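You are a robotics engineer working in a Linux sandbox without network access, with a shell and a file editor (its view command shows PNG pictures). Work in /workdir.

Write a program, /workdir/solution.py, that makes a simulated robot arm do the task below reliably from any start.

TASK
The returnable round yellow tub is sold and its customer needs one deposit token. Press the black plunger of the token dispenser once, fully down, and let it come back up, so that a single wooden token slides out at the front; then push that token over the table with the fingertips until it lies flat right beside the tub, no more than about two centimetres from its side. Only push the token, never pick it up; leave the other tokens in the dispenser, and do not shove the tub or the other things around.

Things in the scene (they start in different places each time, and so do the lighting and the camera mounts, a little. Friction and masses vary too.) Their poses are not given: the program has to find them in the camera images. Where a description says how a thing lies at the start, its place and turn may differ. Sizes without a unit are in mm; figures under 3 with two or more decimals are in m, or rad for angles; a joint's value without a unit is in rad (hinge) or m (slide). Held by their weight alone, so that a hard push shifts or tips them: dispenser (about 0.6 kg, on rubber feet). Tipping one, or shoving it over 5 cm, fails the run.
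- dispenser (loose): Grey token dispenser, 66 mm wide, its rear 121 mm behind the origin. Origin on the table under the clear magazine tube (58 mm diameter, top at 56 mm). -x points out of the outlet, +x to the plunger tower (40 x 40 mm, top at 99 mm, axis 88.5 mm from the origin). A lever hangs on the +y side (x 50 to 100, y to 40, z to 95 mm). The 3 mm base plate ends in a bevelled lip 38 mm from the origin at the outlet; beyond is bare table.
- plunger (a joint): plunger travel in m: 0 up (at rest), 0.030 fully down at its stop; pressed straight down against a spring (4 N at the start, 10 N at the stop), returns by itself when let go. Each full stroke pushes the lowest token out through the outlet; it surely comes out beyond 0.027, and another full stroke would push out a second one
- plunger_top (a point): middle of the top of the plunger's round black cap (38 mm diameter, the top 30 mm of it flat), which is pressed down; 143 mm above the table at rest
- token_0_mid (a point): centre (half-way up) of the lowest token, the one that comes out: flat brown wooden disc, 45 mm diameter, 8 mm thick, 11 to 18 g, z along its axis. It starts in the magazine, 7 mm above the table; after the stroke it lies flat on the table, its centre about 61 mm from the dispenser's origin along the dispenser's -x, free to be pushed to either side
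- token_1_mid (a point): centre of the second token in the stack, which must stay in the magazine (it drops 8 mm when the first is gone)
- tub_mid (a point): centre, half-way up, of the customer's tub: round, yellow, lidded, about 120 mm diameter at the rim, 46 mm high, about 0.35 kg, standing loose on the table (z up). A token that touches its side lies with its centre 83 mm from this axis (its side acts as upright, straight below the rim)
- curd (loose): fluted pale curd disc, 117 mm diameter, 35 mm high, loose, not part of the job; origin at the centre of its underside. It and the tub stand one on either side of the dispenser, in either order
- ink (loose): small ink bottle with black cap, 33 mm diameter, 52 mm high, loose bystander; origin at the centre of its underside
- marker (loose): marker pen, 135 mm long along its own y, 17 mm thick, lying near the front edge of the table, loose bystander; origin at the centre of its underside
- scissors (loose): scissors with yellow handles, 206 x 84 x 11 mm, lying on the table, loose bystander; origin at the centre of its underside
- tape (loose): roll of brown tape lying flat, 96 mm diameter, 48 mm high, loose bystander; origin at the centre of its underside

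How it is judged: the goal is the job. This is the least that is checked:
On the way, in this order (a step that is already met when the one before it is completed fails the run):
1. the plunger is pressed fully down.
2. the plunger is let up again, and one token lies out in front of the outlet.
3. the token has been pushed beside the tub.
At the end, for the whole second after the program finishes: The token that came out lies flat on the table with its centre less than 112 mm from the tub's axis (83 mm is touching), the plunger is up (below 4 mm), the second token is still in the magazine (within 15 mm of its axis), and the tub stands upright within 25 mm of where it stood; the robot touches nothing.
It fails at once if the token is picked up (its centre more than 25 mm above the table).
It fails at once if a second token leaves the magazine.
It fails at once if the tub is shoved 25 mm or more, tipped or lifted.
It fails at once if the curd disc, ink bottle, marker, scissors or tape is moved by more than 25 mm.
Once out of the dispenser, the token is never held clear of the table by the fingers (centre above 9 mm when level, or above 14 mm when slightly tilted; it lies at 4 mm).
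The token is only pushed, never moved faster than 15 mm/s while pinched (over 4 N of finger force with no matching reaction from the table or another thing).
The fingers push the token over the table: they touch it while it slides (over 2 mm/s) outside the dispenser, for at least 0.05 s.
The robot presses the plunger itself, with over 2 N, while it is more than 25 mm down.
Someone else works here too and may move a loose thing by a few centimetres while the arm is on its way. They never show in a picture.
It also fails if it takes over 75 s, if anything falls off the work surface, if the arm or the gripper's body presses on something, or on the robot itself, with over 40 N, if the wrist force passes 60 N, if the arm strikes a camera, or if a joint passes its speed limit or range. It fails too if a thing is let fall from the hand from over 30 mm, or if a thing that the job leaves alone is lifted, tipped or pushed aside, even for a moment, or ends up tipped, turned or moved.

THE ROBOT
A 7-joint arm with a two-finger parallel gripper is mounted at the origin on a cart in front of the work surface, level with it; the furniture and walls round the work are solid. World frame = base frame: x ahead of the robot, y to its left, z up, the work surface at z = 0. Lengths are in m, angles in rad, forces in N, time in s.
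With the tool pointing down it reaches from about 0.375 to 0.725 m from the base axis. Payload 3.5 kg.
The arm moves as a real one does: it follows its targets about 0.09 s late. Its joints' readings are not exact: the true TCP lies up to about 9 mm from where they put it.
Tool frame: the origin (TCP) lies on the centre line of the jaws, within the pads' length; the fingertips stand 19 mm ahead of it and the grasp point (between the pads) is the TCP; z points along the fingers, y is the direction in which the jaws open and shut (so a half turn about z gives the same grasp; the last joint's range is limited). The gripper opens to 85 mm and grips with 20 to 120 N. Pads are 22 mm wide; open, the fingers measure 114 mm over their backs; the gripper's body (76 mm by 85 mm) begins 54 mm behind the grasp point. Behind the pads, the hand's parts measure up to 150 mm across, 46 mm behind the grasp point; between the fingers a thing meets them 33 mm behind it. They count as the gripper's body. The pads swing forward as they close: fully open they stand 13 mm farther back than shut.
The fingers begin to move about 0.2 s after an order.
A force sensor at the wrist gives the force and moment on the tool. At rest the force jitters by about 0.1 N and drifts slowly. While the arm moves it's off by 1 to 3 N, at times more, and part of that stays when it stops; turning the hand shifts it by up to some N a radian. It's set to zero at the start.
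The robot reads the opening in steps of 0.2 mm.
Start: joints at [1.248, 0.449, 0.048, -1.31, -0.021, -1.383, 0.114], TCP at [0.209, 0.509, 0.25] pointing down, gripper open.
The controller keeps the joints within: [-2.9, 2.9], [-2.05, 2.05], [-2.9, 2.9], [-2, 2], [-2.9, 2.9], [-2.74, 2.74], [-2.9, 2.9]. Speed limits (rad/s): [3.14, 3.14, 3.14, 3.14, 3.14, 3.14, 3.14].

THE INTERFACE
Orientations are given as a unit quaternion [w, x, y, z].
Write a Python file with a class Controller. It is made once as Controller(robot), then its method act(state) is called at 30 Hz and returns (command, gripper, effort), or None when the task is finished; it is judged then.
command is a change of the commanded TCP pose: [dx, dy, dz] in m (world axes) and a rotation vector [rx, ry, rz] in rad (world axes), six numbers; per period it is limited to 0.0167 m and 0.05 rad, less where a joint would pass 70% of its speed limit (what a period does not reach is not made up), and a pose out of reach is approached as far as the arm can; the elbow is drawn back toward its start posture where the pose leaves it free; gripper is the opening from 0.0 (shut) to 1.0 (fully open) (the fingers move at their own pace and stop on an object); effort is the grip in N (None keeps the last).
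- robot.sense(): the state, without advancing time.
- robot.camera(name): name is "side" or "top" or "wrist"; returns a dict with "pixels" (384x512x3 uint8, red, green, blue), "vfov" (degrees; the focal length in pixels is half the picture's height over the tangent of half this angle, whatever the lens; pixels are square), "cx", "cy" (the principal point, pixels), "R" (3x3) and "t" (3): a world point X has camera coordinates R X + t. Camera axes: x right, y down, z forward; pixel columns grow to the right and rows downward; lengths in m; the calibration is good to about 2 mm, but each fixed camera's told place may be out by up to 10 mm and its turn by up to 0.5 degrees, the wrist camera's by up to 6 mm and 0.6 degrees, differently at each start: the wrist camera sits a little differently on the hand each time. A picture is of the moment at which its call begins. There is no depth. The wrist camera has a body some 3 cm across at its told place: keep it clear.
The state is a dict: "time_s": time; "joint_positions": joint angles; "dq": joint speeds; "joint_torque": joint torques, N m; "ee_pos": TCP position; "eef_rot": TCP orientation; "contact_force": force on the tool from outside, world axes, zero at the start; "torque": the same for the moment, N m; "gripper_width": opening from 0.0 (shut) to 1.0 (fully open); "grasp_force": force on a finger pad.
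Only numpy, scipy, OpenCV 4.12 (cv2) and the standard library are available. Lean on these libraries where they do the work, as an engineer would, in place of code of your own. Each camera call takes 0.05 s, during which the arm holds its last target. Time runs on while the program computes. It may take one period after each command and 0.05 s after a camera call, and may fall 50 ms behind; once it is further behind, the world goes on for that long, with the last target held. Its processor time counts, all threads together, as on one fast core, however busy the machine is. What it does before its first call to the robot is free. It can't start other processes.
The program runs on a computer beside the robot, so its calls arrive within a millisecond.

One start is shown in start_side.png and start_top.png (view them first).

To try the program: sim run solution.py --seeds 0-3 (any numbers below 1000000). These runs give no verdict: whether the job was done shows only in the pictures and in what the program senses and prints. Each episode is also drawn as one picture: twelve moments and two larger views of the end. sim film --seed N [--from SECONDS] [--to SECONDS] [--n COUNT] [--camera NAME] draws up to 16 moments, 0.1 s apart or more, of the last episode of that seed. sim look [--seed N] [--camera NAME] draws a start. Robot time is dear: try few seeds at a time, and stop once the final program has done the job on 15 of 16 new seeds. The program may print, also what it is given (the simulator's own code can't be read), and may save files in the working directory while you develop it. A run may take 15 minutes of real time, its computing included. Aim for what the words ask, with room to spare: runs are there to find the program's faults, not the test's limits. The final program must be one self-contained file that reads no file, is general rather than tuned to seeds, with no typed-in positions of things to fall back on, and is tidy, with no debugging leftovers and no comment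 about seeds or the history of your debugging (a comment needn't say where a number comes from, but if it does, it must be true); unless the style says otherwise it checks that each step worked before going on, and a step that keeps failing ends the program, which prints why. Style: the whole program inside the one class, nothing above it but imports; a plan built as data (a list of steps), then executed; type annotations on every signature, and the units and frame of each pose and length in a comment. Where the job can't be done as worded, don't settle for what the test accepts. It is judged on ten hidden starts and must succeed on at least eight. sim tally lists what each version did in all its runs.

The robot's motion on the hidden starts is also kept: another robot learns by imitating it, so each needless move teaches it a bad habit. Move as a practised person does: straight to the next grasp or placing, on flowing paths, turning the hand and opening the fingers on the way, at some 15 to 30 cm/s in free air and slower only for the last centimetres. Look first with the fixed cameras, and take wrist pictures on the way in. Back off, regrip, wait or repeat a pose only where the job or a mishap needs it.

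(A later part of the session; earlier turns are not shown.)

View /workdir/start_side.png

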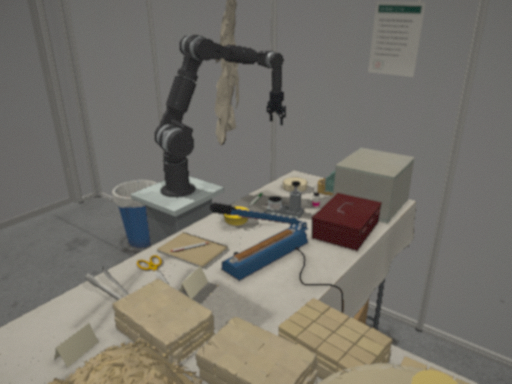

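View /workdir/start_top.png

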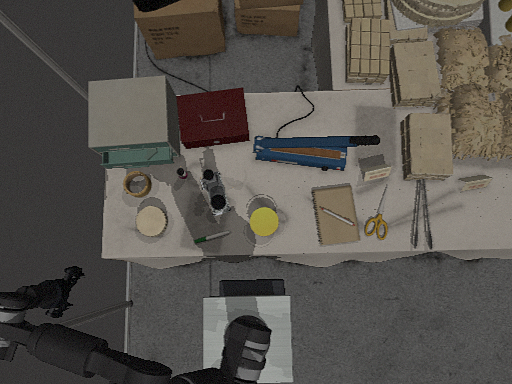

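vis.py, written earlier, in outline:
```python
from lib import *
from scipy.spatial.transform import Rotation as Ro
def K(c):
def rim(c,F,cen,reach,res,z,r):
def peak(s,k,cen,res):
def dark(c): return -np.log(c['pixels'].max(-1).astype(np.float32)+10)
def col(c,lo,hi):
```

```bash
cd /workdir; cat > solution.py <<'E'
from typing import Any, Generator

import cv2
import numpy as np
from scipy.optimize import least_squares
from scipy.spatial.transform import Rotation


class Controller:
    """Presses one token out of the dispenser and pushes it beside the yellow tub.

    Lengths are in m, angles in rad, forces in N and times in s. Places are in the
    world (base) frame, as the arm's own readings give it, unless a comment names
    another frame. The tool always points down, with the fingers shut; its yaw is
    the bearing of its x axis, the side that carries the wrist camera.
    """

    Command = tuple[np.ndarray, float, float]
    Picture = dict[str, Any]
    Action = Generator[Command, None, str | None]  # returns why it failed, or None

    PERIOD = 1 / 30  # s
    CAMERA_TIME = 0.05  # s for which a picture holds the arm's target
    LOOK_EVERY = 0.24  # s between wrist pictures
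    STEP_TIME = 10.0  # s allowed for one try of a step

    # Hand: m, tool frame.
    TIP = 0.019  # fingertips ahead of the TCP
    PAD_BACK = 0.007  # back of a shut fingertip from the centre line
    SHOULDER = np.array([0.0078, 0.0003, 0.014])  # middle of the black ledge behind the pads
    SHOULDER_WIDTH = 0.029
    CAMERA_OUT = 0.068  # wrist camera along x

    # Dispenser: m, its own frame (origin under the magazine, -x out of the outlet).
    LID = (0.056, 0.028)  # height and radius of the magazine's black lid
    CAP = (0.141, 0.0185)  # height and radius of the outline of the plunger's cap
    CAP_X, CAP_TOP, STROKE = 0.0885, 0.143, 0.030
    OUTLET_X = -0.061  # where the token comes to lie
    BASE_MIDDLE, BASE_HALF = np.array([0.0415, 0.0]), np.array([0.0795, 0.039])

    # Coloured round things: HSV range; height, radius at foot and at top of the colour, m.
    TOKEN = ((5, 105, 35), (17, 255, 255), 0.008, 0.0225, 0.0225)
    TUB = ((18, 110, 45), (40, 255, 255), 0.046, 0.0465, 0.053)
    TOKEN_RADIUS, TUB_RADIUS, MARKER_RADIUS = 0.0225, 0.0605, 0.0085  # m, for contact
    GOAL_GAP, MAX_GAP = 0.007, 0.018  # m from token to tub: aimed at, accepted
    LEAD = TOKEN_RADIUS + PAD_BACK  # m from the TCP to the centre of a pushed token
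    STAND_OFF = 0.007  # m left behind the token when the fingers come down
    SKIM = 0.0025  # m from the table to the fingertips while they push

    REACH = (0.375, 0.725)  # m from the base axis
    FREE_SPEED, PUSH_SPEED = 0.28, 0.13  # m/s
    PRESS_YAW = 1.2  # rad from the dispenser's x: the wrist camera then sees the outlet

    def __init__(self, robot: Any) -> None:
        self.robot = robot
        self.state = robot.sense()
        self.pos = np.array(self.state["ee_pos"])  # commanded TCP, m
        self.yaw = self._measured_yaw()  # commanded, rad
        self.velocity, self.yaw_rate = np.zeros(3), 0.0  # m/s, rad/s
        self.held = 0.0  # s of motion owed after a picture
        self.looked_at = self.started_at = 0.0  # s

        self.wrist_shift = None  # correction of the wrist camera, m, camera frame
        self.top_shift = None  # from the top camera's places to the wrist camera's, m, xy
        self.table_z = 0.0  # height of the table by the arm's readings, m
        self.contact_z = 0.0  # TCP height at which the fingers met the plunger, m

        self.lid = self.cap = self.tub = self.token = None  # centres, m, xy
        self.marker = None  # both ends of its axis, m, xy
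        self.path = None  # points for the token's centre to pass, m, xy
        self.hand_turn = 0.0  # tool yaw less the direction of the push, rad

        # A failed step is followed by its "recover" action; the plan then goes on at "resume".
        self.plan = [
            {"name": "survey", "do": self._survey, "tries": 3, "recover": self._pause, "resume": "survey"},
            {"name": "reach", "do": self._reach, "tries": 3, "recover": self._look_again, "resume": "reach"},
            {"name": "press", "do": self._press, "tries": 2, "recover": self._look_again, "resume": "reach"},
            {"name": "release", "do": self._release, "tries": 3, "recover": self._pause, "resume": "release"},
            {"name": "place", "do": self._place, "tries": 3, "recover": self._lift, "resume": "place"},
            {"name": "push", "do": self._push, "tries": 4, "recover": self._lift, "resume": "place"},
            {"name": "leave", "do": self._leave, "tries": 3, "recover": self._pause, "resume": "place"},
        ]
        self.commands = self._execute()

    def act(self, state: dict[str, Any]) -> Command | None:
        self.state = state
        return next(self.commands, None)

    def _execute(self) -> Generator[Command, None, None]:
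        names = [step["name"] for step in self.plan]
        failures = dict.fromkeys(names, 0)
        index = 0
        while index < len(self.plan):
            step = self.plan[index]
            self.started_at = self.state["time_s"]
            fault = yield from step["do"]()
            if fault is None:
                index += 1
                continue
            failures[step["name"]] += 1
            print(f"{step['name']} failed: {fault}")
            self.started_at = self.state["time_s"]
            yield from step["recover"]()
            if failures[step["name"]] == step["tries"]:
                print(f"Stopped: {step['name']} failed {step['tries']} times, last because {fault}.")
                return
            index = names.index(step["resume"])
        print(f"Done: the token lies {1000 * self._gap(self.token):.0f} mm from the tub's side.")

    # ---------------------------------------------------------------- steps

    def _survey(self) -> Action:
        """Finds the dispenser, the tub and the marker from above."""
        picture = yield from self._move(np.zeros(3), 0.0, "top")
        middle = np.array([np.mean(self.REACH), 0.0])
        if not self._see_dispenser(picture, middle, middle, 0.36, 0.002):
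            return "the top camera shows no dispenser"
        self.tub = self._find_round(picture, self.TUB, self.lid, 0.55, 0.7)
        if self.tub is None:
            return "the top camera shows no tub"
        self._see_marker(picture)
        return None

    def _reach(self) -> Action:
        """Swings in over the plunger, looking on the way, and ends heading down at it."""
        looks = [(0.29, "wrist"), (0.20, "wrist"), (0.12, "top")] if self.top_shift is None else []
        seen_at = -np.inf
        while self._in_time():
            distance = np.linalg.norm(self.cap - self.pos[:2])
            tip = self.CAP_TOP + np.interp(distance, [0.0, 0.04, 0.4], [0.005, 0.045, 0.09])
            if self.state["time_s"] - seen_at > 2 * self.LOOK_EVERY:
                tip = max(tip, self.CAP_TOP + 0.04)
            elif distance < 0.004 and self._tip_height() < self.CAP_TOP + 0.028:
                return None
            if looks:
                camera = looks.pop(0)[1] if distance < looks[0][0] else None
            else:
                camera = self._wrist_if_due()
            yaw = self._bearing(self.cap - self.lid) + self.PRESS_YAW
            picture = yield from self._steer(self.cap, tip, yaw, camera)
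            if camera == "top":
                self._see_dispenser(picture, self.lid, self.cap, 0.07, 0.002)
                self._see_tub(picture, 0.7)
                self._see_marker(picture)
            elif camera == "wrist" and distance < 0.12 and self._track_dispenser(picture):
                seen_at = self.state["time_s"]
            if distance < 0.004 and self.state["time_s"] - max(seen_at, self.started_at) > 4.0:
                break
        return "the wrist camera shows no plunger under the fingers"

    def _press(self) -> Action:
        """Presses the plunger down to its stop, which also tells the true height of the hand."""
        rest = self.state["contact_force"][2]
        contact_z = None
        while self._in_time():
            force, z = self.state["contact_force"][2] - rest, self.state["ee_pos"][2]
            if contact_z is None:
                if self.state["grasp_force"] > 0.8 or force > 6.0:
                    contact_z = z + 0.001
                elif self._tip_height() < self.CAP_TOP - 0.02:
                    return "the fingers missed the plunger"
                else:
                    rest += 0.2 * force
            elif contact_z - z > self.STROKE - 0.003 and force > 14.0:
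                self.contact_z = z + self.STROKE
                self.table_z = self.contact_z - self.TIP - self.CAP_TOP
                self.velocity[:] = 0.0
                return None
            elif force > 25.0:
                return "the plunger stuck before the end of its stroke"
            elif contact_z - z > self.STROKE + 0.008:
                return "the fingers slipped off the plunger"
            left = self.STROKE if contact_z is None else self.pos[2] - (contact_z - self.STROKE)
            sink = np.clip(0.009 + 5.0 * left, 0.009, 0.06)
            yield from self._move(np.append(self._towards(self.cap - self.pos[:2], 0.03), -sink), 0.0)
        return "the plunger did not reach its stop"

    def _release(self) -> Action:
        """Lets the plunger up, and checks that it came back and that a token lies out."""
        while self.pos[2] < self.contact_z + 0.008:
            yield from self._move(np.array([0.0, 0.0, 0.11]), 0.0)
        picture = yield from self._move(0.7 * self.velocity, 0.0, "wrist")
        along = self.cap - self.lid
        outlet = self.lid + self.OUTLET_X * self._unit(self._bearing(along))
        self.token = self._find_round(picture, self.TOKEN, outlet, 0.09, 0.35)
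        if self.token is None:
            return "no token lies in front of the outlet"
        if self._track_dispenser(picture) and np.linalg.norm(self.cap - self.lid - along) > 0.008:
            return "the plunger has not come back up"
        return None

    def _place(self) -> Action:
        """Brings the fingertips down behind the token, until they just touch the table."""
        self._plan_path()
        ceiling = self._tip_height()
        rest = self.state["contact_force"][2]
        tub_checked = False
        while self._in_time():
            heading = self._bearing(self.path[1] - self.path[0])
            spot = self.token - (self.LEAD + self.STAND_OFF) * self._unit(heading)
            yaw = heading + self.hand_turn
            miss = np.linalg.norm(spot - self.pos[:2]) + 0.04 * abs(self._wrap(yaw - self.yaw))
            force = self.state["contact_force"][2] - rest
            rest += 0.2 * force
            if self._tip_height() < 0.06 and (self.state["grasp_force"] > 0.8 or force > 6.0):
                touched = self.state["ee_pos"][2] - self.TIP
                self.velocity[:] = 0.0
                if touched > self.table_z + 0.005:
                    return "the fingers came down on something"
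                self.table_z = touched
                return None
            if self._tip_height() < -0.012:
                break
            # The hand keeps above the plunger, then the magazine, until it is over its spot.
            tip = min(ceiling, np.interp(miss, [0.003, 0.02, 0.05, 0.11], [-0.015, 0.06, 0.085, 0.155]))
            sink = max(0.012, self._braking_speed(self._tip_height() - 0.001))
            camera = self._wrist_if_due() if self._tip_height() > 0.02 else None
            if camera and not tub_checked:
                camera, tub_checked = "top", True
            picture = yield from self._steer(spot, tip, yaw, camera, sink)
            if camera == "top" and self._see_tub(picture, 0.7):
                self._plan_path()
            elif camera == "wrist":
                self._see_token(picture)
                if np.linalg.norm(self.token - self.path[0]) > 0.006:
                    self._plan_path()
        return "the fingers did not reach the table"

    def _push(self) -> Action:
        """Pushes the token along its path, keeping it on the middle of the finger's back."""
        rest = np.array(self.state["contact_force"])
        slip = 0.0  # m by which the token lies left of the finger's middle
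        unseen = 0
        while self._in_time():
            heading = self.yaw - self.hand_turn
            ahead, left = self._unit(heading), self._unit(heading + np.pi / 2)
            token = self.pos[:2] + self.LEAD * ahead + slip * left
            to_go = self._gap(token) - self.GOAL_GAP
            if to_go < 0.001:
                return None
            force = self.state["contact_force"] - rest
            if np.linalg.norm(force[:2]) > 12.0:
                return "something blocks the way"
            if self.state["time_s"] - self.started_at < 0.4:
                rest[2] += force[2]
            elif force[2] > 4.0 and self.state["grasp_force"] > 0.8:
                self.table_z += 0.0003

            turn = self._wrap(self._bearing(self._point_ahead(token) - token) - heading)
            run_up = 0.04 + 0.25 * (self.state["time_s"] - self.started_at)
            speed = min(self.PUSH_SPEED / (1 + 2 * abs(turn)), run_up, self._braking_speed(to_go) + 0.008)
            yaw_rate = np.clip(2 * np.sin(turn) / 0.035, -10.0, 10.0) * speed
            slide = np.clip(3.0 * slip, -0.4 * speed, 0.4 * speed)
            slip -= 0.8 * slide * self.PERIOD
            planar = speed * ahead + (slide - 1.2 * self.LEAD * self.yaw_rate) * left
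            rise = 10.0 * (self.SKIM - self._tip_height())
            picture = yield from self._move(np.append(planar, rise), yaw_rate, self._wrist_if_due())
            if picture is None:
                continue

            tub = self.tub
            if self._see_tub(picture, 0.14) and np.linalg.norm(self.tub - tub) > 0.012:
                self._plan_path(token, heading)
            heading = self._measured_yaw() - self.hand_turn
            self.token = self.state["ee_pos"][:2] + self.LEAD * self._unit(heading)
            expected = self.token
            unseen = 0 if self._see_token(picture) else unseen + 1
            offset = self.token - expected
            slip = offset @ self._unit(heading + np.pi / 2)
            if unseen > 2 or abs(slip) > 0.015 or not -0.008 < offset @ self._unit(heading) < 0.025:
                return "the token got away from the finger"
        return "the token did not get to the tub"

    def _leave(self) -> Action:
        """Takes the hand away and checks where the token lies."""
        fault = yield from self._lift()
        if fault is None and self._gap(self.token) > self.MAX_GAP:
            return f"the token lies {1000 * self._gap(self.token):.0f} mm from the tub"
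        return fault

    def _lift(self) -> Action:
        """Draws the fingers back from the token and up, and looks at the token and the tub."""
        spot = self.pos[:2] - 0.008 * self._unit(self.yaw - self.hand_turn)
        while self._tip_height() < 0.068:
            yield from self._steer(spot, 0.075, self.yaw)
        picture = yield from self._steer(spot, 0.075, self.yaw, "wrist")
        self._see_tub(picture, 0.14)
        return None if self._see_token(picture) else "the token is out of sight"

    def _look_again(self) -> Action:
        """Rises well clear of the plunger and searches a wider area for the dispenser."""
        spot = self.pos[:2].copy()
        while self._tip_height() < self.CAP_TOP + 0.08:
            yield from self._steer(spot, self.CAP_TOP + 0.09, self.yaw)
        picture = yield from self._steer(spot, self.CAP_TOP + 0.09, self.yaw, "wrist")
        self._see_dispenser(picture, self.lid, self.cap, 0.14, 0.0015)
        return None

    def _pause(self) -> Action:
        for _ in range(8):
            yield from self._move(np.zeros(3), 0.0)
        return None

    # ---------------------------------------------------------------- motion

    def _move(self, velocity: np.ndarray, yaw_rate: float,
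              camera: str | None = None) -> Generator[Command, None, Picture | None]:
        """Moves for one period toward a velocity (m/s, rad/s), then takes a picture if asked.

        The time for which a picture holds the arm is made up half before and half after it.
        """
        hold = self.CAMERA_TIME / 2 if camera else 0.0
        dt = self.PERIOD + self.held + hold
        self.held = hold
        self.velocity += self._limit(velocity - self.velocity, 1.0 * dt)
        self.yaw_rate += np.clip(yaw_rate - self.yaw_rate, -5.0 * dt, 5.0 * dt)
        step = self._limit(self.velocity * dt, 0.0165)
        turn = np.clip(self.yaw_rate * dt, -0.049, 0.049)
        self.pos = self.pos + step
        self.yaw += turn
        yield np.append(step, [0.0, 0.0, turn]), 0.0, 40.0
        return self._take_picture(camera) if camera else None

    def _steer(self, spot: np.ndarray, tip: float, yaw: float, camera: str | None = None,
               sink: float = FREE_SPEED) -> Generator[Command, None, Picture | None]:
        """One period toward a spot (m, xy), a fingertip height over the table (m) and a yaw (rad)."""
        rise = self._towards(np.array([tip - self._tip_height()]), 0.2)[0]
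        velocity = np.append(self._towards(spot - self.pos[:2], self.FREE_SPEED), max(rise, -sink))
        yaw_rate = np.clip(6.0 * self._wrap(yaw - self.yaw), -1.3, 1.3)
        return (yield from self._move(self._limit(velocity, self.FREE_SPEED), yaw_rate, camera))

    def _towards(self, offset: np.ndarray, top_speed: float) -> np.ndarray:
        """Velocity (m/s) that closes an offset (m) and comes smoothly to rest."""
        distance = np.linalg.norm(offset) + 1e-9
        return offset / distance * min(top_speed, self._braking_speed(distance))

    @staticmethod
    def _braking_speed(distance: float) -> float:
        """Speed (m/s) from which a soft stop takes the given distance (m)."""
        return np.sqrt(1.1 * max(distance, 0.0) + 0.08 ** 2) - 0.08

    def _tip_height(self) -> float:
        """Commanded height of the fingertips over the table, m."""
        return self.pos[2] - self.TIP - self.table_z

    def _tool_axes(self) -> np.ndarray:
        return Rotation.from_quat(np.roll(self.state["eef_rot"], -1)).as_matrix()

    def _measured_yaw(self) -> float:
        return self._bearing(self._tool_axes()[:2, 0])

    def _in_time(self) -> bool:
        return self.state["time_s"] - self.started_at < self.STEP_TIME

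    # ---------------------------------------------------------------- the token's path

    def _gap(self, token: np.ndarray) -> float:
        """Room (m) between the tub's side and a token centred at the given place (m, xy)."""
        return np.linalg.norm(token - self.tub) - self.TUB_RADIUS - self.TOKEN_RADIUS

    def _plan_path(self, start: np.ndarray | None = None, heading: float | None = None) -> None:
        """Chooses the best of a fan of curves from the token to the tub's side.

        A push under way passes its start (m, xy) and heading (rad), which are then kept.
        """
        start = self.token if start is None else start
        direct = self._bearing(self.tub - start)
        headings = direct + np.radians(np.arange(-60, 61, 4)) if heading is None else np.array([heading])
        if heading is None:
            self.hand_turn = -np.copysign(np.pi / 2, np.sin(direct - self._bearing(self.cap - self.lid)))
        first, share, arrival = (a.ravel() for a in np.meshgrid(
            headings, [0.15, 0.3, 0.5, 0.7], direct + np.radians(np.arange(-45, 46, 15))))
        end = self.tub - (self.TUB_RADIUS + self.TOKEN_RADIUS + self.GOAL_GAP) * self._unit(arrival)
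        bend = start + (share * np.linalg.norm(end - start, axis=1))[:, None] * self._unit(first)
        u = np.linspace(0.0, 1.0, 20)[:, None, None] ** 1.5
        points = (1 - u) ** 2 * start + 2 * u * (1 - u) * bend + u ** 2 * end
        course = self._bearing((1 - u) * (bend - start) + u * (end - bend))

        finger = points - self.LEAD * self._unit(course)
        finger[0] -= self.STAND_OFF * self._unit(first)
        camera = finger + self.CAMERA_OUT * self._unit(course + self.hand_turn)
        token_room = self._clearance(points) - self.TOKEN_RADIUS
        wanted = np.minimum(0.015, token_room[0] + 0.2 * np.linalg.norm(points - start, axis=2))
        lacks = [
            wanted - token_room,
            0.022 - self._clearance(finger),
            0.03 + self.TUB_RADIUS - np.linalg.norm(finger - self.tub, axis=2),
            0.055 - np.linalg.norm(camera - self.cap, axis=2),
            self.REACH[0] + 0.005 - np.linalg.norm(finger, axis=2),
        ]
        cost = (np.linalg.norm(np.diff(points, axis=0), axis=2).sum(axis=0)
                + 0.04 * self._wrap(course[-1] - first) ** 2
                + 0.04 * self._wrap(course[-1] - arrival) ** 2
                + 2000.0 * sum(np.maximum(lack, 0.0).max(axis=0) ** 2 for lack in lacks))
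        self.path = np.vstack([points[:, np.argmin(cost)], self.tub])

    def _clearance(self, points: np.ndarray) -> np.ndarray:
        """Distance (m) from points (m, xy) to the nearer of the dispenser's base and the marker."""
        yaw = self._bearing(self.cap - self.lid)
        local = (points - self.lid) @ self._unit(np.array([yaw, yaw + np.pi / 2])).T
        beyond = np.abs(local - self.BASE_MIDDLE) - self.BASE_HALF
        room = np.linalg.norm(np.maximum(beyond, 0.0), axis=-1) + np.minimum(beyond.max(axis=-1), 0.0)
        if self.marker is None:
            return room
        axis, offset = self.marker[1] - self.marker[0], points - self.marker[0]
        share = np.clip(offset @ axis / (axis @ axis), 0.0, 1.0)[..., None]
        return np.minimum(room, np.linalg.norm(offset - share * axis, axis=-1) - self.MARKER_RADIUS)

    def _point_ahead(self, token: np.ndarray) -> np.ndarray:
        """The point of the path (m, xy) that lies 35 mm on from the token (m, xy)."""
        run = np.append(0.0, np.cumsum(np.linalg.norm(np.diff(self.path, axis=0), axis=1)))
        marks = np.arange(0.0, run[-1], 0.001)
        points = np.column_stack([np.interp(marks, run, axis) for axis in self.path.T])
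        nearest = np.argmin(np.linalg.norm(points - token, axis=1))
        return points[min(nearest + 35, len(points) - 1)]

    # ---------------------------------------------------------------- cameras

    def _wrist_if_due(self) -> str | None:
        return "wrist" if self.state["time_s"] - self.looked_at > self.LOOK_EVERY - self.PERIOD else None

    def _take_picture(self, camera: str) -> Picture:
        """A picture with its camera matrix "K", its colours "hsv" and a corrected pose."""
        self.looked_at = self.state["time_s"]
        picture = dict(self.robot.camera(camera))
        focal = picture["pixels"].shape[0] / 2 / np.tan(np.radians(picture["vfov"]) / 2)
        picture["K"] = np.array([[focal, 0, picture["cx"]], [0, focal, picture["cy"]], [0, 0, 1]])
        smooth = cv2.blur(picture["pixels"], (3, 3)) if camera == "wrist" else picture["pixels"]
        picture["hsv"] = cv2.cvtColor(smooth, cv2.COLOR_RGB2HSV)
        if camera == "wrist":
            if self.wrist_shift is None and self.state["gripper_width"] < 0.01:
                self.wrist_shift = self._measure_wrist_shift(picture)
            picture["t"] = picture["t"] + picture["R"][:, 2] * self.table_z
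            if self.wrist_shift is not None:
                picture["t"] += self.wrist_shift
        elif self.top_shift is not None:
            picture["t"] = picture["t"] - picture["R"][:, :2] @ self.top_shift
        return picture

    def _measure_wrist_shift(self, picture: Picture) -> np.ndarray | None:
        """How far (m, camera frame) the shut fingers appear from where the calibration puts them."""
        point = picture["R"] @ (self.state["ee_pos"] + self._tool_axes() @ self.SHOULDER) + picture["t"]
        scale = point[2] / picture["K"][0, 0]  # m a pixel at the fingers
        told = (picture["K"] @ point)[:2] / point[2]
        corner = told.astype(int) - (52, 24)
        value = picture["hsv"][corner[1]:corner[1] + 56, corner[0]:corner[0] + 104, 2]
        black = value < 1.3 * np.percentile(value[-8:], 25) + 14
        first, last = black.argmax(axis=1), 103 - black[:, ::-1].argmax(axis=1)
        width = np.where(black.any(axis=1), last - first + 1, 0) * scale
        row = np.argmax(width > 0.75 * self.SHOULDER_WIDTH)
        if not 2 < row < 48 or np.abs(width[row + 3:row + 7] - self.SHOULDER_WIDTH).max() > 0.003:
            return None
        seen = corner + ((first[row + 3] + last[row + 3]) / 2, row - 1.0)
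        return np.append((seen - told) * scale, 0.0)

    def _track_dispenser(self, picture: Picture) -> bool:
        """Updates the dispenser from a wrist picture; the first one ties the two cameras together."""
        before = (self.lid + self.cap) / 2
        if not self._see_dispenser(picture, self.lid, self.cap, 0.07, 0.001):
            return False
        if self.top_shift is None:
            self.top_shift = (self.lid + self.cap) / 2 - before
            self.tub = self.tub + self.top_shift
            if self.marker is not None:
                self.marker = self.marker + self.top_shift
        self._see_marker(picture)
        return True

    def _see_dispenser(self, picture: Picture, lid: np.ndarray, cap: np.ndarray,
                       reach: float, cell: float) -> bool:
        """Seeks the lid and the cap, a known distance apart, within reach (m) of two guesses (m, xy)."""
        darkness = -np.log(picture["pixels"].max(axis=2).astype(np.float32) + 10)
        lids, lid_scores = self._dark_discs(picture, darkness, self.LID, lid, reach, cell)
        caps, cap_scores = self._dark_discs(picture, darkness, self.CAP, cap, reach, cell)
        error = np.linalg.norm(lids[:, None] - caps, axis=2) - self.CAP_X
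        score = np.minimum.outer(lid_scores, cap_scores) - (error / 0.012) ** 2
        i, j = np.unravel_index(np.argmax(score), score.shape)
        if score[i, j] < 0.47:
            return False
        self.lid, self.cap = lids[i], caps[j]
        return True

    def _dark_discs(self, picture: Picture, darkness: np.ndarray, disc: tuple[float, float],
                    middle: np.ndarray, reach: float, cell: float) -> tuple[np.ndarray, np.ndarray]:
        """Likely centres (m, xy) of a level dark disc (height, radius: m), with the share of rim seen."""
        rim, span = int(disc[1] / cell) + 4, int(reach / cell)
        view = self._level_view(picture, darkness, disc[0], middle, rim + span, cell)
        slope = np.nan_to_num(np.dstack(np.gradient(cv2.GaussianBlur(view, (5, 5), 1.0))))
        slope /= np.hypot(np.hypot(slope[..., :1], slope[..., 1:]), 0.1)
        spokes = np.dstack(np.mgrid[-rim:rim + 1, -rim:rim + 1])
        radius = np.linalg.norm(spokes, axis=2, keepdims=True) + 1e-6
        ring = np.exp(-0.5 * (radius - disc[1] / cell) ** 2)
        template = (-spokes / radius * ring / ring.sum()).astype(np.float32)
        score = cv2.matchTemplate(slope, template, cv2.TM_CCORR)
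        peaks = np.argwhere(score == cv2.dilate(score, np.ones((7, 7))))
        peaks = peaks[np.argsort(-score[tuple(peaks.T)])[:30]]
        return middle + (peaks - span) * cell, score[tuple(peaks.T)]

    def _see_token(self, picture: Picture) -> bool:
        token = self._find_round(picture, self.TOKEN, self.token, 0.07, 0.35)
        if token is not None:
            self.token = token
        return token is not None

    def _see_tub(self, picture: Picture, min_arc: float) -> bool:
        tub = self._find_round(picture, self.TUB, self.tub, 0.08, min_arc)
        if tub is not None:
            self.tub = tub
        return tub is not None

    def _find_round(self, picture: Picture, thing: tuple, guess: np.ndarray,
                    reach: float, min_arc: float) -> np.ndarray | None:
        """Centre (m, xy) of a coloured round thing on the table within reach (m) of a guess (m, xy).

        Its outline is fitted to each blob of its colour; at least min_arc of a turn must match.
        """
        low, high, height, foot_radius, top_radius = thing
        mask = cv2.morphologyEx(cv2.inRange(picture["hsv"], low, high), cv2.MORPH_OPEN, np.ones((3, 3)))
        share = np.linspace(0.0, 1.0, 5)[:, None]
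        radii = foot_radius + share * (top_radius - foot_radius)
        best, best_arc = None, min_arc
        for contour in cv2.findContours(mask, cv2.RETR_EXTERNAL, cv2.CHAIN_APPROX_NONE)[0]:
            pixels = contour[:, 0]
            pixels = pixels[((pixels > 1) & (pixels < np.array(mask.shape[::-1]) - 2)).all(axis=1)]
            if len(pixels) < 40:
                continue
            pixels = pixels[::1 + len(pixels) // 150]
            rays = np.array([self._on_level(picture, pixels, z) for z in height * share[:, 0]])
            middle = rays[2].mean(axis=0)
            if (np.linalg.norm(middle - guess) > reach + top_radius
                    or not 0.7 * top_radius < np.ptp(rays[2], axis=0).max() < 3.0 * top_radius):
                continue
            pixel = np.linalg.norm(self._on_level(picture, pixels[:1] + (1, 0), height) - rays[-1, 0])
            tolerance = max(0.001, 0.7 * pixel)

            def misfit(centre: np.ndarray) -> np.ndarray:
                outside = (np.linalg.norm(rays - centre, axis=2) - radii).min(axis=0) + 0.5 * pixel
                return outside / tolerance

            def weighed(centre: np.ndarray) -> np.ndarray:
                # Where something hides the thing, the blob's edge falls inside the true outline.
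                error = misfit(centre)
                return np.where(error < 0.0, np.tanh(error), np.arcsinh(error))

            start = middle + self._limit(guess - middle, 0.8 * top_radius if min_arc < 0.3 else 0.0)
            centre = least_squares(weighed, start, x_scale=0.005, max_nfev=25).x
            error = misfit(centre)
            matched = self._bearing(rays[2, np.abs(error) < 1.3] - centre)
            arc = np.count_nonzero(np.histogram(matched, 36, (-np.pi, np.pi))[0]) / 36
            if arc > best_arc and np.mean(error > 3.0) < 0.1 and np.linalg.norm(centre - guess) < reach:
                best, best_arc = centre, arc
        return best

    def _see_marker(self, picture: Picture) -> None:
        """Finds the marker by its green cap and the pale, dark-edged barrel in line with it."""
        green = cv2.inRange(picture["hsv"], (52, 90, 30), (75, 255, 255))
        value = picture["pixels"].max(axis=2).astype(np.float32)
        for contour in cv2.findContours(green, cv2.RETR_EXTERNAL, cv2.CHAIN_APPROX_NONE)[0]:
            if len(contour) < 16:
                continue
            outline = self._on_level(picture, contour[:, 0], self.MARKER_RADIUS).astype(np.float32)
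            middle, size, degrees = cv2.minAreaRect(outline)
            if not (0.038 < max(size) < 0.056 and 0.007 < min(size) < 0.022
                    and np.linalg.norm(middle - self.lid) < 0.35):
                continue
            axis = np.radians(degrees + 90 * (size[1] > size[0]))
            angles = axis + np.radians(np.append(np.arange(-10, 11), np.arange(170, 191)))
            along = np.linspace(0.03, 0.10, 24)[:, None, None] * self._unit(angles)
            across = np.array([-9, -7.5, -6, -2, 0, 2, 6, 7.5, 9])[:, None, None, None] / 1000
            points = (middle + along + across * self._unit(angles + np.pi / 2)).reshape(9, -1, 2)
            rays = (points @ picture["R"][:, :2].T + picture["R"][:, 2] * self.MARKER_RADIUS
                    + picture["t"]) @ picture["K"].T
            grey = cv2.remap(value, (rays[..., :2] / rays[..., 2:]).astype(np.float32), None, cv2.INTER_LINEAR)
            edges = np.maximum(grey[:3].min(axis=0), grey[6:].min(axis=0))
            ridge = np.clip((grey[3:6].mean(axis=0) + 10) / (edges + 10) - 1, -0.05, 0.2)
            score = ridge.reshape(24, -1).mean(axis=0)
            if score.max() > 0.03:
                self.marker = middle + np.array([[-0.016], [0.105]]) * self._unit(angles[np.argmax(score)])

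    @staticmethod
    def _on_level(picture: Picture, pixels: np.ndarray, z: float) -> np.ndarray:
        """Where (m, xy) the pixels' rays cross the level z (m over the table)."""
        eye = -picture["R"].T @ picture["t"]
        rays = np.column_stack([pixels, np.ones(len(pixels))]) @ np.linalg.inv(picture["K"]).T @ picture["R"]
        return eye[:2] + rays[:, :2] * (z - eye[2]) / rays[:, 2:]

    @staticmethod
    def _level_view(picture: Picture, image: np.ndarray, z: float, middle: np.ndarray,
                    half: int, cell: float) -> np.ndarray:
        """The image on a square grid (rows x, columns y; cell in m) at level z (m); NaN where unseen."""
        axes = picture["R"]
        corner = axes @ np.append(middle - half * cell, z) + picture["t"]
        to_pixels = picture["K"] @ np.column_stack([axes[:, 1] * cell, axes[:, 0] * cell, corner])
        return cv2.warpPerspective(image, to_pixels, (2 * half + 1, 2 * half + 1),
                                   flags=cv2.INTER_LINEAR | cv2.WARP_INVERSE_MAP, borderValue=np.nan)

    # ---------------------------------------------------------------- geometry

    @staticmethod
    def _unit(angle: float | np.ndarray) -> np.ndarray:
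        return np.stack([np.cos(angle), np.sin(angle)], axis=-1)

    @staticmethod
    def _bearing(vector: np.ndarray) -> float | np.ndarray:
        return np.arctan2(vector[..., 1], vector[..., 0])

    @staticmethod
    def _wrap(angle: float | np.ndarray) -> float | np.ndarray:
        return (angle + np.pi) % (2 * np.pi) - np.pi

    @staticmethod
    def _limit(vector: np.ndarray, length: float) -> np.ndarray:
        return vector * min(1.0, length / (np.linalg.norm(vector) + 1e-12))
E
cat > off.py <<'E'
from vis import *
import time, solution
class Rb:
    def sense(s): return s.st
    def camera(s,n): return s.c
def mk(st):
    r=Rb(); r.st=st; return solution.Controller(r),r
def run(g):
    try:
        while 1: next(g)
    except StopIteration as e: return e.value
if __name__=='__main__':
  ims=[]
  for s,d in load().items():
    C,r=mk(d['st']); r.c=d['top']; t=time.process_time(); f=run(C._survey()); t1=time.process_time()
    C.token=C.lid-.061*C._unit(C._bearing(C.cap-C.lid)); C._plan_path(); t2=time.process_time()
    print(s,f,C.lid,C.cap,C.tub,None if C.marker is None else C.marker.ravel(),'%.3f %.3f'%(t1-t,t2-t1),'head %.0f'%np.degrees(C._wrap(C._bearing(C.path[1]-C.path[0])+C.hand_turn-C._bearing(C.cap-C.lid))))
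    o=ortho(d['top'],0.008,0.32,0.62,-0.22,0.46,0.001); px=lambda p:(int((0.46-p[1])*1000),int((0.62-p[0])*1000))
    if C.marker is not None: cv2.line(o,px(C.marker[0]),px(C.marker[1]),(0,0,255))
    for p in C.path[:-1]: cv2.circle(o,px(p),22,(0,100,255))
    cv2.circle(o,px(C.tub),60,(255,0,0)); h=C._unit(C._bearing(C.path[1]-C.path[0])); cv2.circle(o,px(C.token-.0365*h),13,(255,0,255))
    ims.append(o[:300,:680])
  ims+=[ims[0]*0]*2
  cv2.imwrite('pics/b.png',np.vstack([np.hstack(ims[i:i+3]) for i in range(0,18,3)]))
  for n in ('497933','518529','507441'):
    log,pics=pickle.load(open(f'd/e{n}.pkl','rb')); print('fix',tipfix(pics))
    C,r=mk(pics[0][2]); r.c=pics[0][3]; run(C._survey()); C.token=C.lid-.061*C._unit(C._bearing(C.cap-C.lid))
    for ph,name,st,c in pics:
      if name!='wrist': continue
      C.state=st; r.c=c; old=C.wrist_shift; C.wrist_shift=None; t=time.process_time(); p=C._take_picture(name); w=C.wrist_shift
      if old is not None: C.wrist_shift=old; p=C._take_picture(name)
      m=C.marker; ok=C._track_dispenser(p); t1=time.process_time(); a=C._see_token(p); b=C._see_tub(p,.14); t2=time.process_time()
      print(ph,'%.2f'%st['time_s'],w,*((C.lid,C.cap) if ok else ()),*(('tok',C.token) if a else ()),*(('tub',C.tub) if b else ()),*(('mk',C.marker.ravel()) if m is not C.marker else ()),'%.3f %.3f'%(t1-t,t2-t1))
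E
python3 off.py
```

View /workdir/pics/b.png

```text
0 None [0.47  0.046] [0.554 0.02 ] [0.4257 0.382 ] [0.3489 0.1465 0.3638 0.0264] 0.070 0.009 head 3
1 None [0.464 0.19 ] [0.548 0.212] [0.3955 0.4164] [0.3306 0.1472 0.3391 0.0265] 0.053 0.008 head 7
2 None [0.526 0.158] [0.612 0.136] [0.4798 0.3439] [0.3865 0.1927 0.387  0.0717] 0.053 0.009 head 2
3 None [0.468 0.132] [0.556 0.14 ] [ 0.5471 -0.1545] None 0.055 0.007 head -7
4 None [0.524 0.042] [0.608 0.02 ] [ 0.4362 -0.168 ] [0.3505 0.1415 0.401  0.0315] 0.053 0.007 head -5
5 None [0.5   0.038] [0.586 0.026] [ 0.4129 -0.1546] [0.3658 0.1532 0.3718 0.0323] 0.053 0.007 head -4
6 None [0.466 0.074] [0.554 0.07 ] [0.4276 0.2748] [ 0.352   0.1081  0.4045 -0.0009] 0.059 0.008 head 12
7 None [0.514 0.134] [0.6  0.12] [0.4163 0.2702] [ 0.333   0.1172  0.3567 -0.0014] 0.052 0.008 head 10
8 None [0.52  0.116] [0.606 0.13 ] [0.3822 0.3415] [ 0.3519  0.0839  0.3234 -0.0337] 0.062 0.009 head 5
9 None [0.49  0.126] [0.576 0.14 ] [ 0.4527 -0.1052] [0.3609 0.1433 0.3682 0.0225] 0.064 0.007 head -4
10 None [0.498 0.12 ] [0.584 0.1  ] [ 0.4472 -0.1226] None 0.054 0.007 head -9
11 None [ 0.464 -0.022] [ 0.55  -0.046] [ 0.3868 -0.1346] [0.3537 0.178  0.3614 0.0572] 0.058 0.009 head -9
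12 None [0.516 0.126] [0.6   0.108] [ 0.4626 -0.1328] [ 0.3482  0.09    0.3551 -0.0308] 0.052 0.008 head -7
13 None [0.512 0.12 ] [0.598 0.106] [0.4632 0.3311] [0.4077 0.1738 0.431  0.055 ] 0.051 0.007 head 10
14 None [ 0.49  -0.026] [ 0.574 -0.006] [0.4078 0.3676] [0.3299 0.2046 0.3467 0.0847] 0.058 0.008 head 6
15 None [0.562 0.07 ] [0.648 0.046] [0.4082 0.4175] [0.3687 0.1463 0.3548 0.0261] 0.060 0.008 head 4
fix [0.0021 0.0021 0.    ]
 0.05 None 0.014 0.001
app 0.45 None 0.014 0.001
app 0.80 None 0.016 0.001
app 1.15 None 0.015 0.001
app 1.50 [-0.0098 -0.0026  0.    ] 0.015 0.002
app 1.85 [0.0021 0.0023 0.    ] 0.017 0.002
app 2.20 [0.0024 0.0022 0.    ] 0.020 0.002
app 2.55 [0.0017 0.0022 0.    ] [0.48  0.132] [0.57  0.137] 0.023 0.001
app 2.90 None [0.48  0.132] [0.57  0.137] 0.025 0.001
app 3.25 None [0.48  0.132] [0.57  0.138] 0.024 0.001
hover 3.57 None [0.48  0.133] [0.57  0.138] 0.025 0.001
down 6.20 None tok [0.4162 0.1294] 0.016 0.005
up 7.05 None [0.48  0.133] [0.57  0.138] tok [0.4165 0.1293] 0.021 0.005
over 7.37 None [0.48  0.132] [0.57  0.137] tok [0.4163 0.1289] 0.023 0.004
over 7.68 None [0.479 0.13 ] [0.569 0.134] tok [0.4154 0.127 ] 0.019 0.004
over 8.00 None [0.477 0.129] [0.567 0.133] tok [0.4132 0.1249] 0.021 0.006
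over 8.32 None 0.015 0.006
over 8.63 [0.0022 0.0022 0.    ] tok [0.4085 0.1239] 0.016 0.004
over 8.95 [0.0019 0.0023 0.    ] tok [0.4072 0.1243] 0.016 0.005
desc 9.27 [0.0021 0.0023 0.    ] tok [0.4071 0.1243] 0.017 0.004
desc 9.58 [0.0022 0.0022 0.    ] tok [0.407  0.1242] 0.015 0.005
desc 9.90 [0.0022 0.0018 0.    ] tok [0.4069 0.124 ] 0.016 0.004
touch 11.88 [0.0019 0.0018 0.    ] tok [0.4068 0.1234] 0.016 0.004
push 12.73 [0.0022 0.0018 0.    ] tok [0.407  0.1211] 0.018 0.004
push 13.28 [0.0019 0.0018 0.    ] tok [0.41   0.0683] 0.015 0.005
push 13.83 [0.0021 0.0018 0.    ] tok [0.4134 0.002 ] 0.016 0.004
push 14.38 [0.0021 0.0018 0.    ] tok [ 0.4163 -0.0598] 0.016 0.004
push 14.93 [0.0021 0.0018 0.    ] tok [ 0.4179 -0.0898] 0.016 0.006
push 14.98 [0.0021 0.0018 0.    ] tok [ 0.4179 -0.0903] 0.016 0.004
push 15.78 [0.0019 0.0023 0.    ] tok [ 0.418 -0.09 ] 0.015 0.009
fix [ 0.0012 -0.0011  0.    ]
 0.05 None 0.014 0.001
app 0.47 None 0.015 0.001
app 0.82 None 0.013 0.001
app 1.18 None 0.015 0.001
app 1.52 None 0.015 0.001
app 1.88 [ 0.0013 -0.0013  0.    ] 0.014 0.001
app 2.23 [ 0.0013 -0.0013  0.    ] 0.015 0.001
app 2.58 None 0.015 0.002
app 2.92 None [0.533 0.036] [0.619 0.015] mk [0.3587 0.1338 0.405  0.022 ] 0.026 0.002
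app 3.27 None [0.533 0.035] [0.619 0.015] 0.024 0.003
hover 3.59 None [0.533 0.035] [0.619 0.015] 0.024 0.002
down 6.22 None tok [0.4744 0.05  ] 0.017 0.009
up 7.08 None [0.534 0.035] [0.619 0.015] tok [0.4717 0.05  ] 0.021 0.008
over 7.39 None [0.534 0.035] [0.619 0.015] tok [0.472  0.0498] 0.021 0.008
over 7.71 None [0.534 0.036] [0.619 0.015] tok [0.4725 0.0501] mk [0.3592 0.1346 0.4049 0.0225] 0.023 0.008
over 8.03 None [0.534 0.036] [0.619 0.016] tok [0.4725 0.0509] 0.020 0.007
over 8.34 None 0.017 0.007
over 8.66 None tok [0.4734 0.0517] 0.015 0.005
over 8.97 None tok [0.4734 0.0518] 0.015 0.005
desc 9.29 None tok [0.4737 0.0517] 0.016 0.005
desc 9.61 None tok [0.4737 0.0519] 0.016 0.005
desc 9.93 None tok [0.474 0.052] 0.015 0.005
touch 11.91 [ 0.0013 -0.0017  0.    ] tok [0.4743 0.0522] 0.015 0.005
push 12.76 [ 0.0013 -0.0017  0.    ] tok [0.4742 0.0523] 0.015 0.005
push 13.31 [ 0.0013 -0.0017  0.    ] tok [0.47   0.0341] 0.014 0.006
push 13.86 [ 0.0015 -0.0013  0.    ] tok [ 0.4618 -0.006 ] 0.014 0.004
push 14.41 [ 0.0015 -0.0013  0.    ] tok [ 0.4598 -0.0409] 0.015 0.005
push 14.96 [ 0.0013 -0.0013  0.    ] tok [ 0.462  -0.0566] 0.015 0.006
push 15.01 [ 0.0013 -0.0013  0.    ] tok [ 0.462  -0.0566] 0.014 0.004
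push 15.81 [ 0.0013 -0.0013  0.    ] tok [ 0.4617 -0.057 ] tub [ 0.4469 -0.1777] 0.014 0.009
fix [ 0.0032 -0.0034  0.    ]
 0.05 None 0.014 0.001
app 0.50 None 0.014 0.001
app 0.85 None 0.014 0.001
app 1.20 [ 0.0024 -0.0031  0.    ] 0.014 0.001
app 1.55 None 0.017 0.003
app 1.90 [ 0.0032 -0.0031  0.    ] 0.016 0.002
app 2.25 [ 0.003  -0.0031  0.    ] 0.016 0.001
app 2.60 [ 0.0028 -0.0035  0.    ] 0.017 0.002
app 2.95 [ 0.0037 -0.0031  0.    ] 0.017 0.001
app 3.30 None [0.504 0.034] [0.591 0.023] mk [0.3703 0.1497 0.3763 0.0288] 0.025 0.002
hover 3.62 None [0.504 0.034] [0.591 0.024] 0.024 0.003
down 6.25 None tok [0.4433 0.0426] 0.017 0.009
up 7.10 None [0.504 0.034] [0.592 0.024] tok [0.441 0.042] 0.025 0.008
over 7.42 None [0.504 0.034] [0.592 0.023] tok [0.4413 0.0418] 0.024 0.009
over 7.73 None [0.504 0.034] [0.591 0.022] tok [0.4407 0.0417] 0.023 0.008
over 8.05 [ 0.0024 -0.0035  0.    ] [0.505 0.033] [0.591 0.022] mk [0.3682 0.1504 0.3741 0.0295] 0.024 0.009
over 8.37 [ 0.0039 -0.0039  0.    ] 0.019 0.003
over 8.68 [ 0.003  -0.0035  0.    ] tok [0.4418 0.0405] 0.018 0.007
over 9.00 [ 0.0032 -0.0031  0.    ] tok [0.4421 0.0402] 0.017 0.009
desc 9.32 [ 0.0032 -0.0031  0.    ] tok [0.4421 0.0403] 0.016 0.008
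desc 9.63 [ 0.0032 -0.0031  0.    ] tok [0.4422 0.0406] 0.016 0.008
desc 9.95 [ 0.003 -0.003  0.   ] tok [0.4423 0.0409] 0.017 0.009
touch 11.93 [ 0.0028 -0.0035  0.    ] tok [0.442 0.041] 0.017 0.008
push 12.78 [ 0.0028 -0.0035  0.    ] tok [0.4421 0.0411] 0.018 0.006
push 13.33 [ 0.003  -0.0035  0.    ] tok [0.4405 0.0318] 0.017 0.007
push 13.88 [ 0.0032 -0.0035  0.    ] 0.018 0.007
push 14.43 [ 0.0032 -0.0035  0.    ] 0.017 0.007
push 14.98 [ 0.0032 -0.0035  0.    ] 0.017 0.007
push 15.03 [ 0.0032 -0.0035  0.    ] 0.018 0.007
push 15.83 [ 0.003  -0.0031  0.    ] tub [ 0.4146 -0.1624] 0.018 0.013
```

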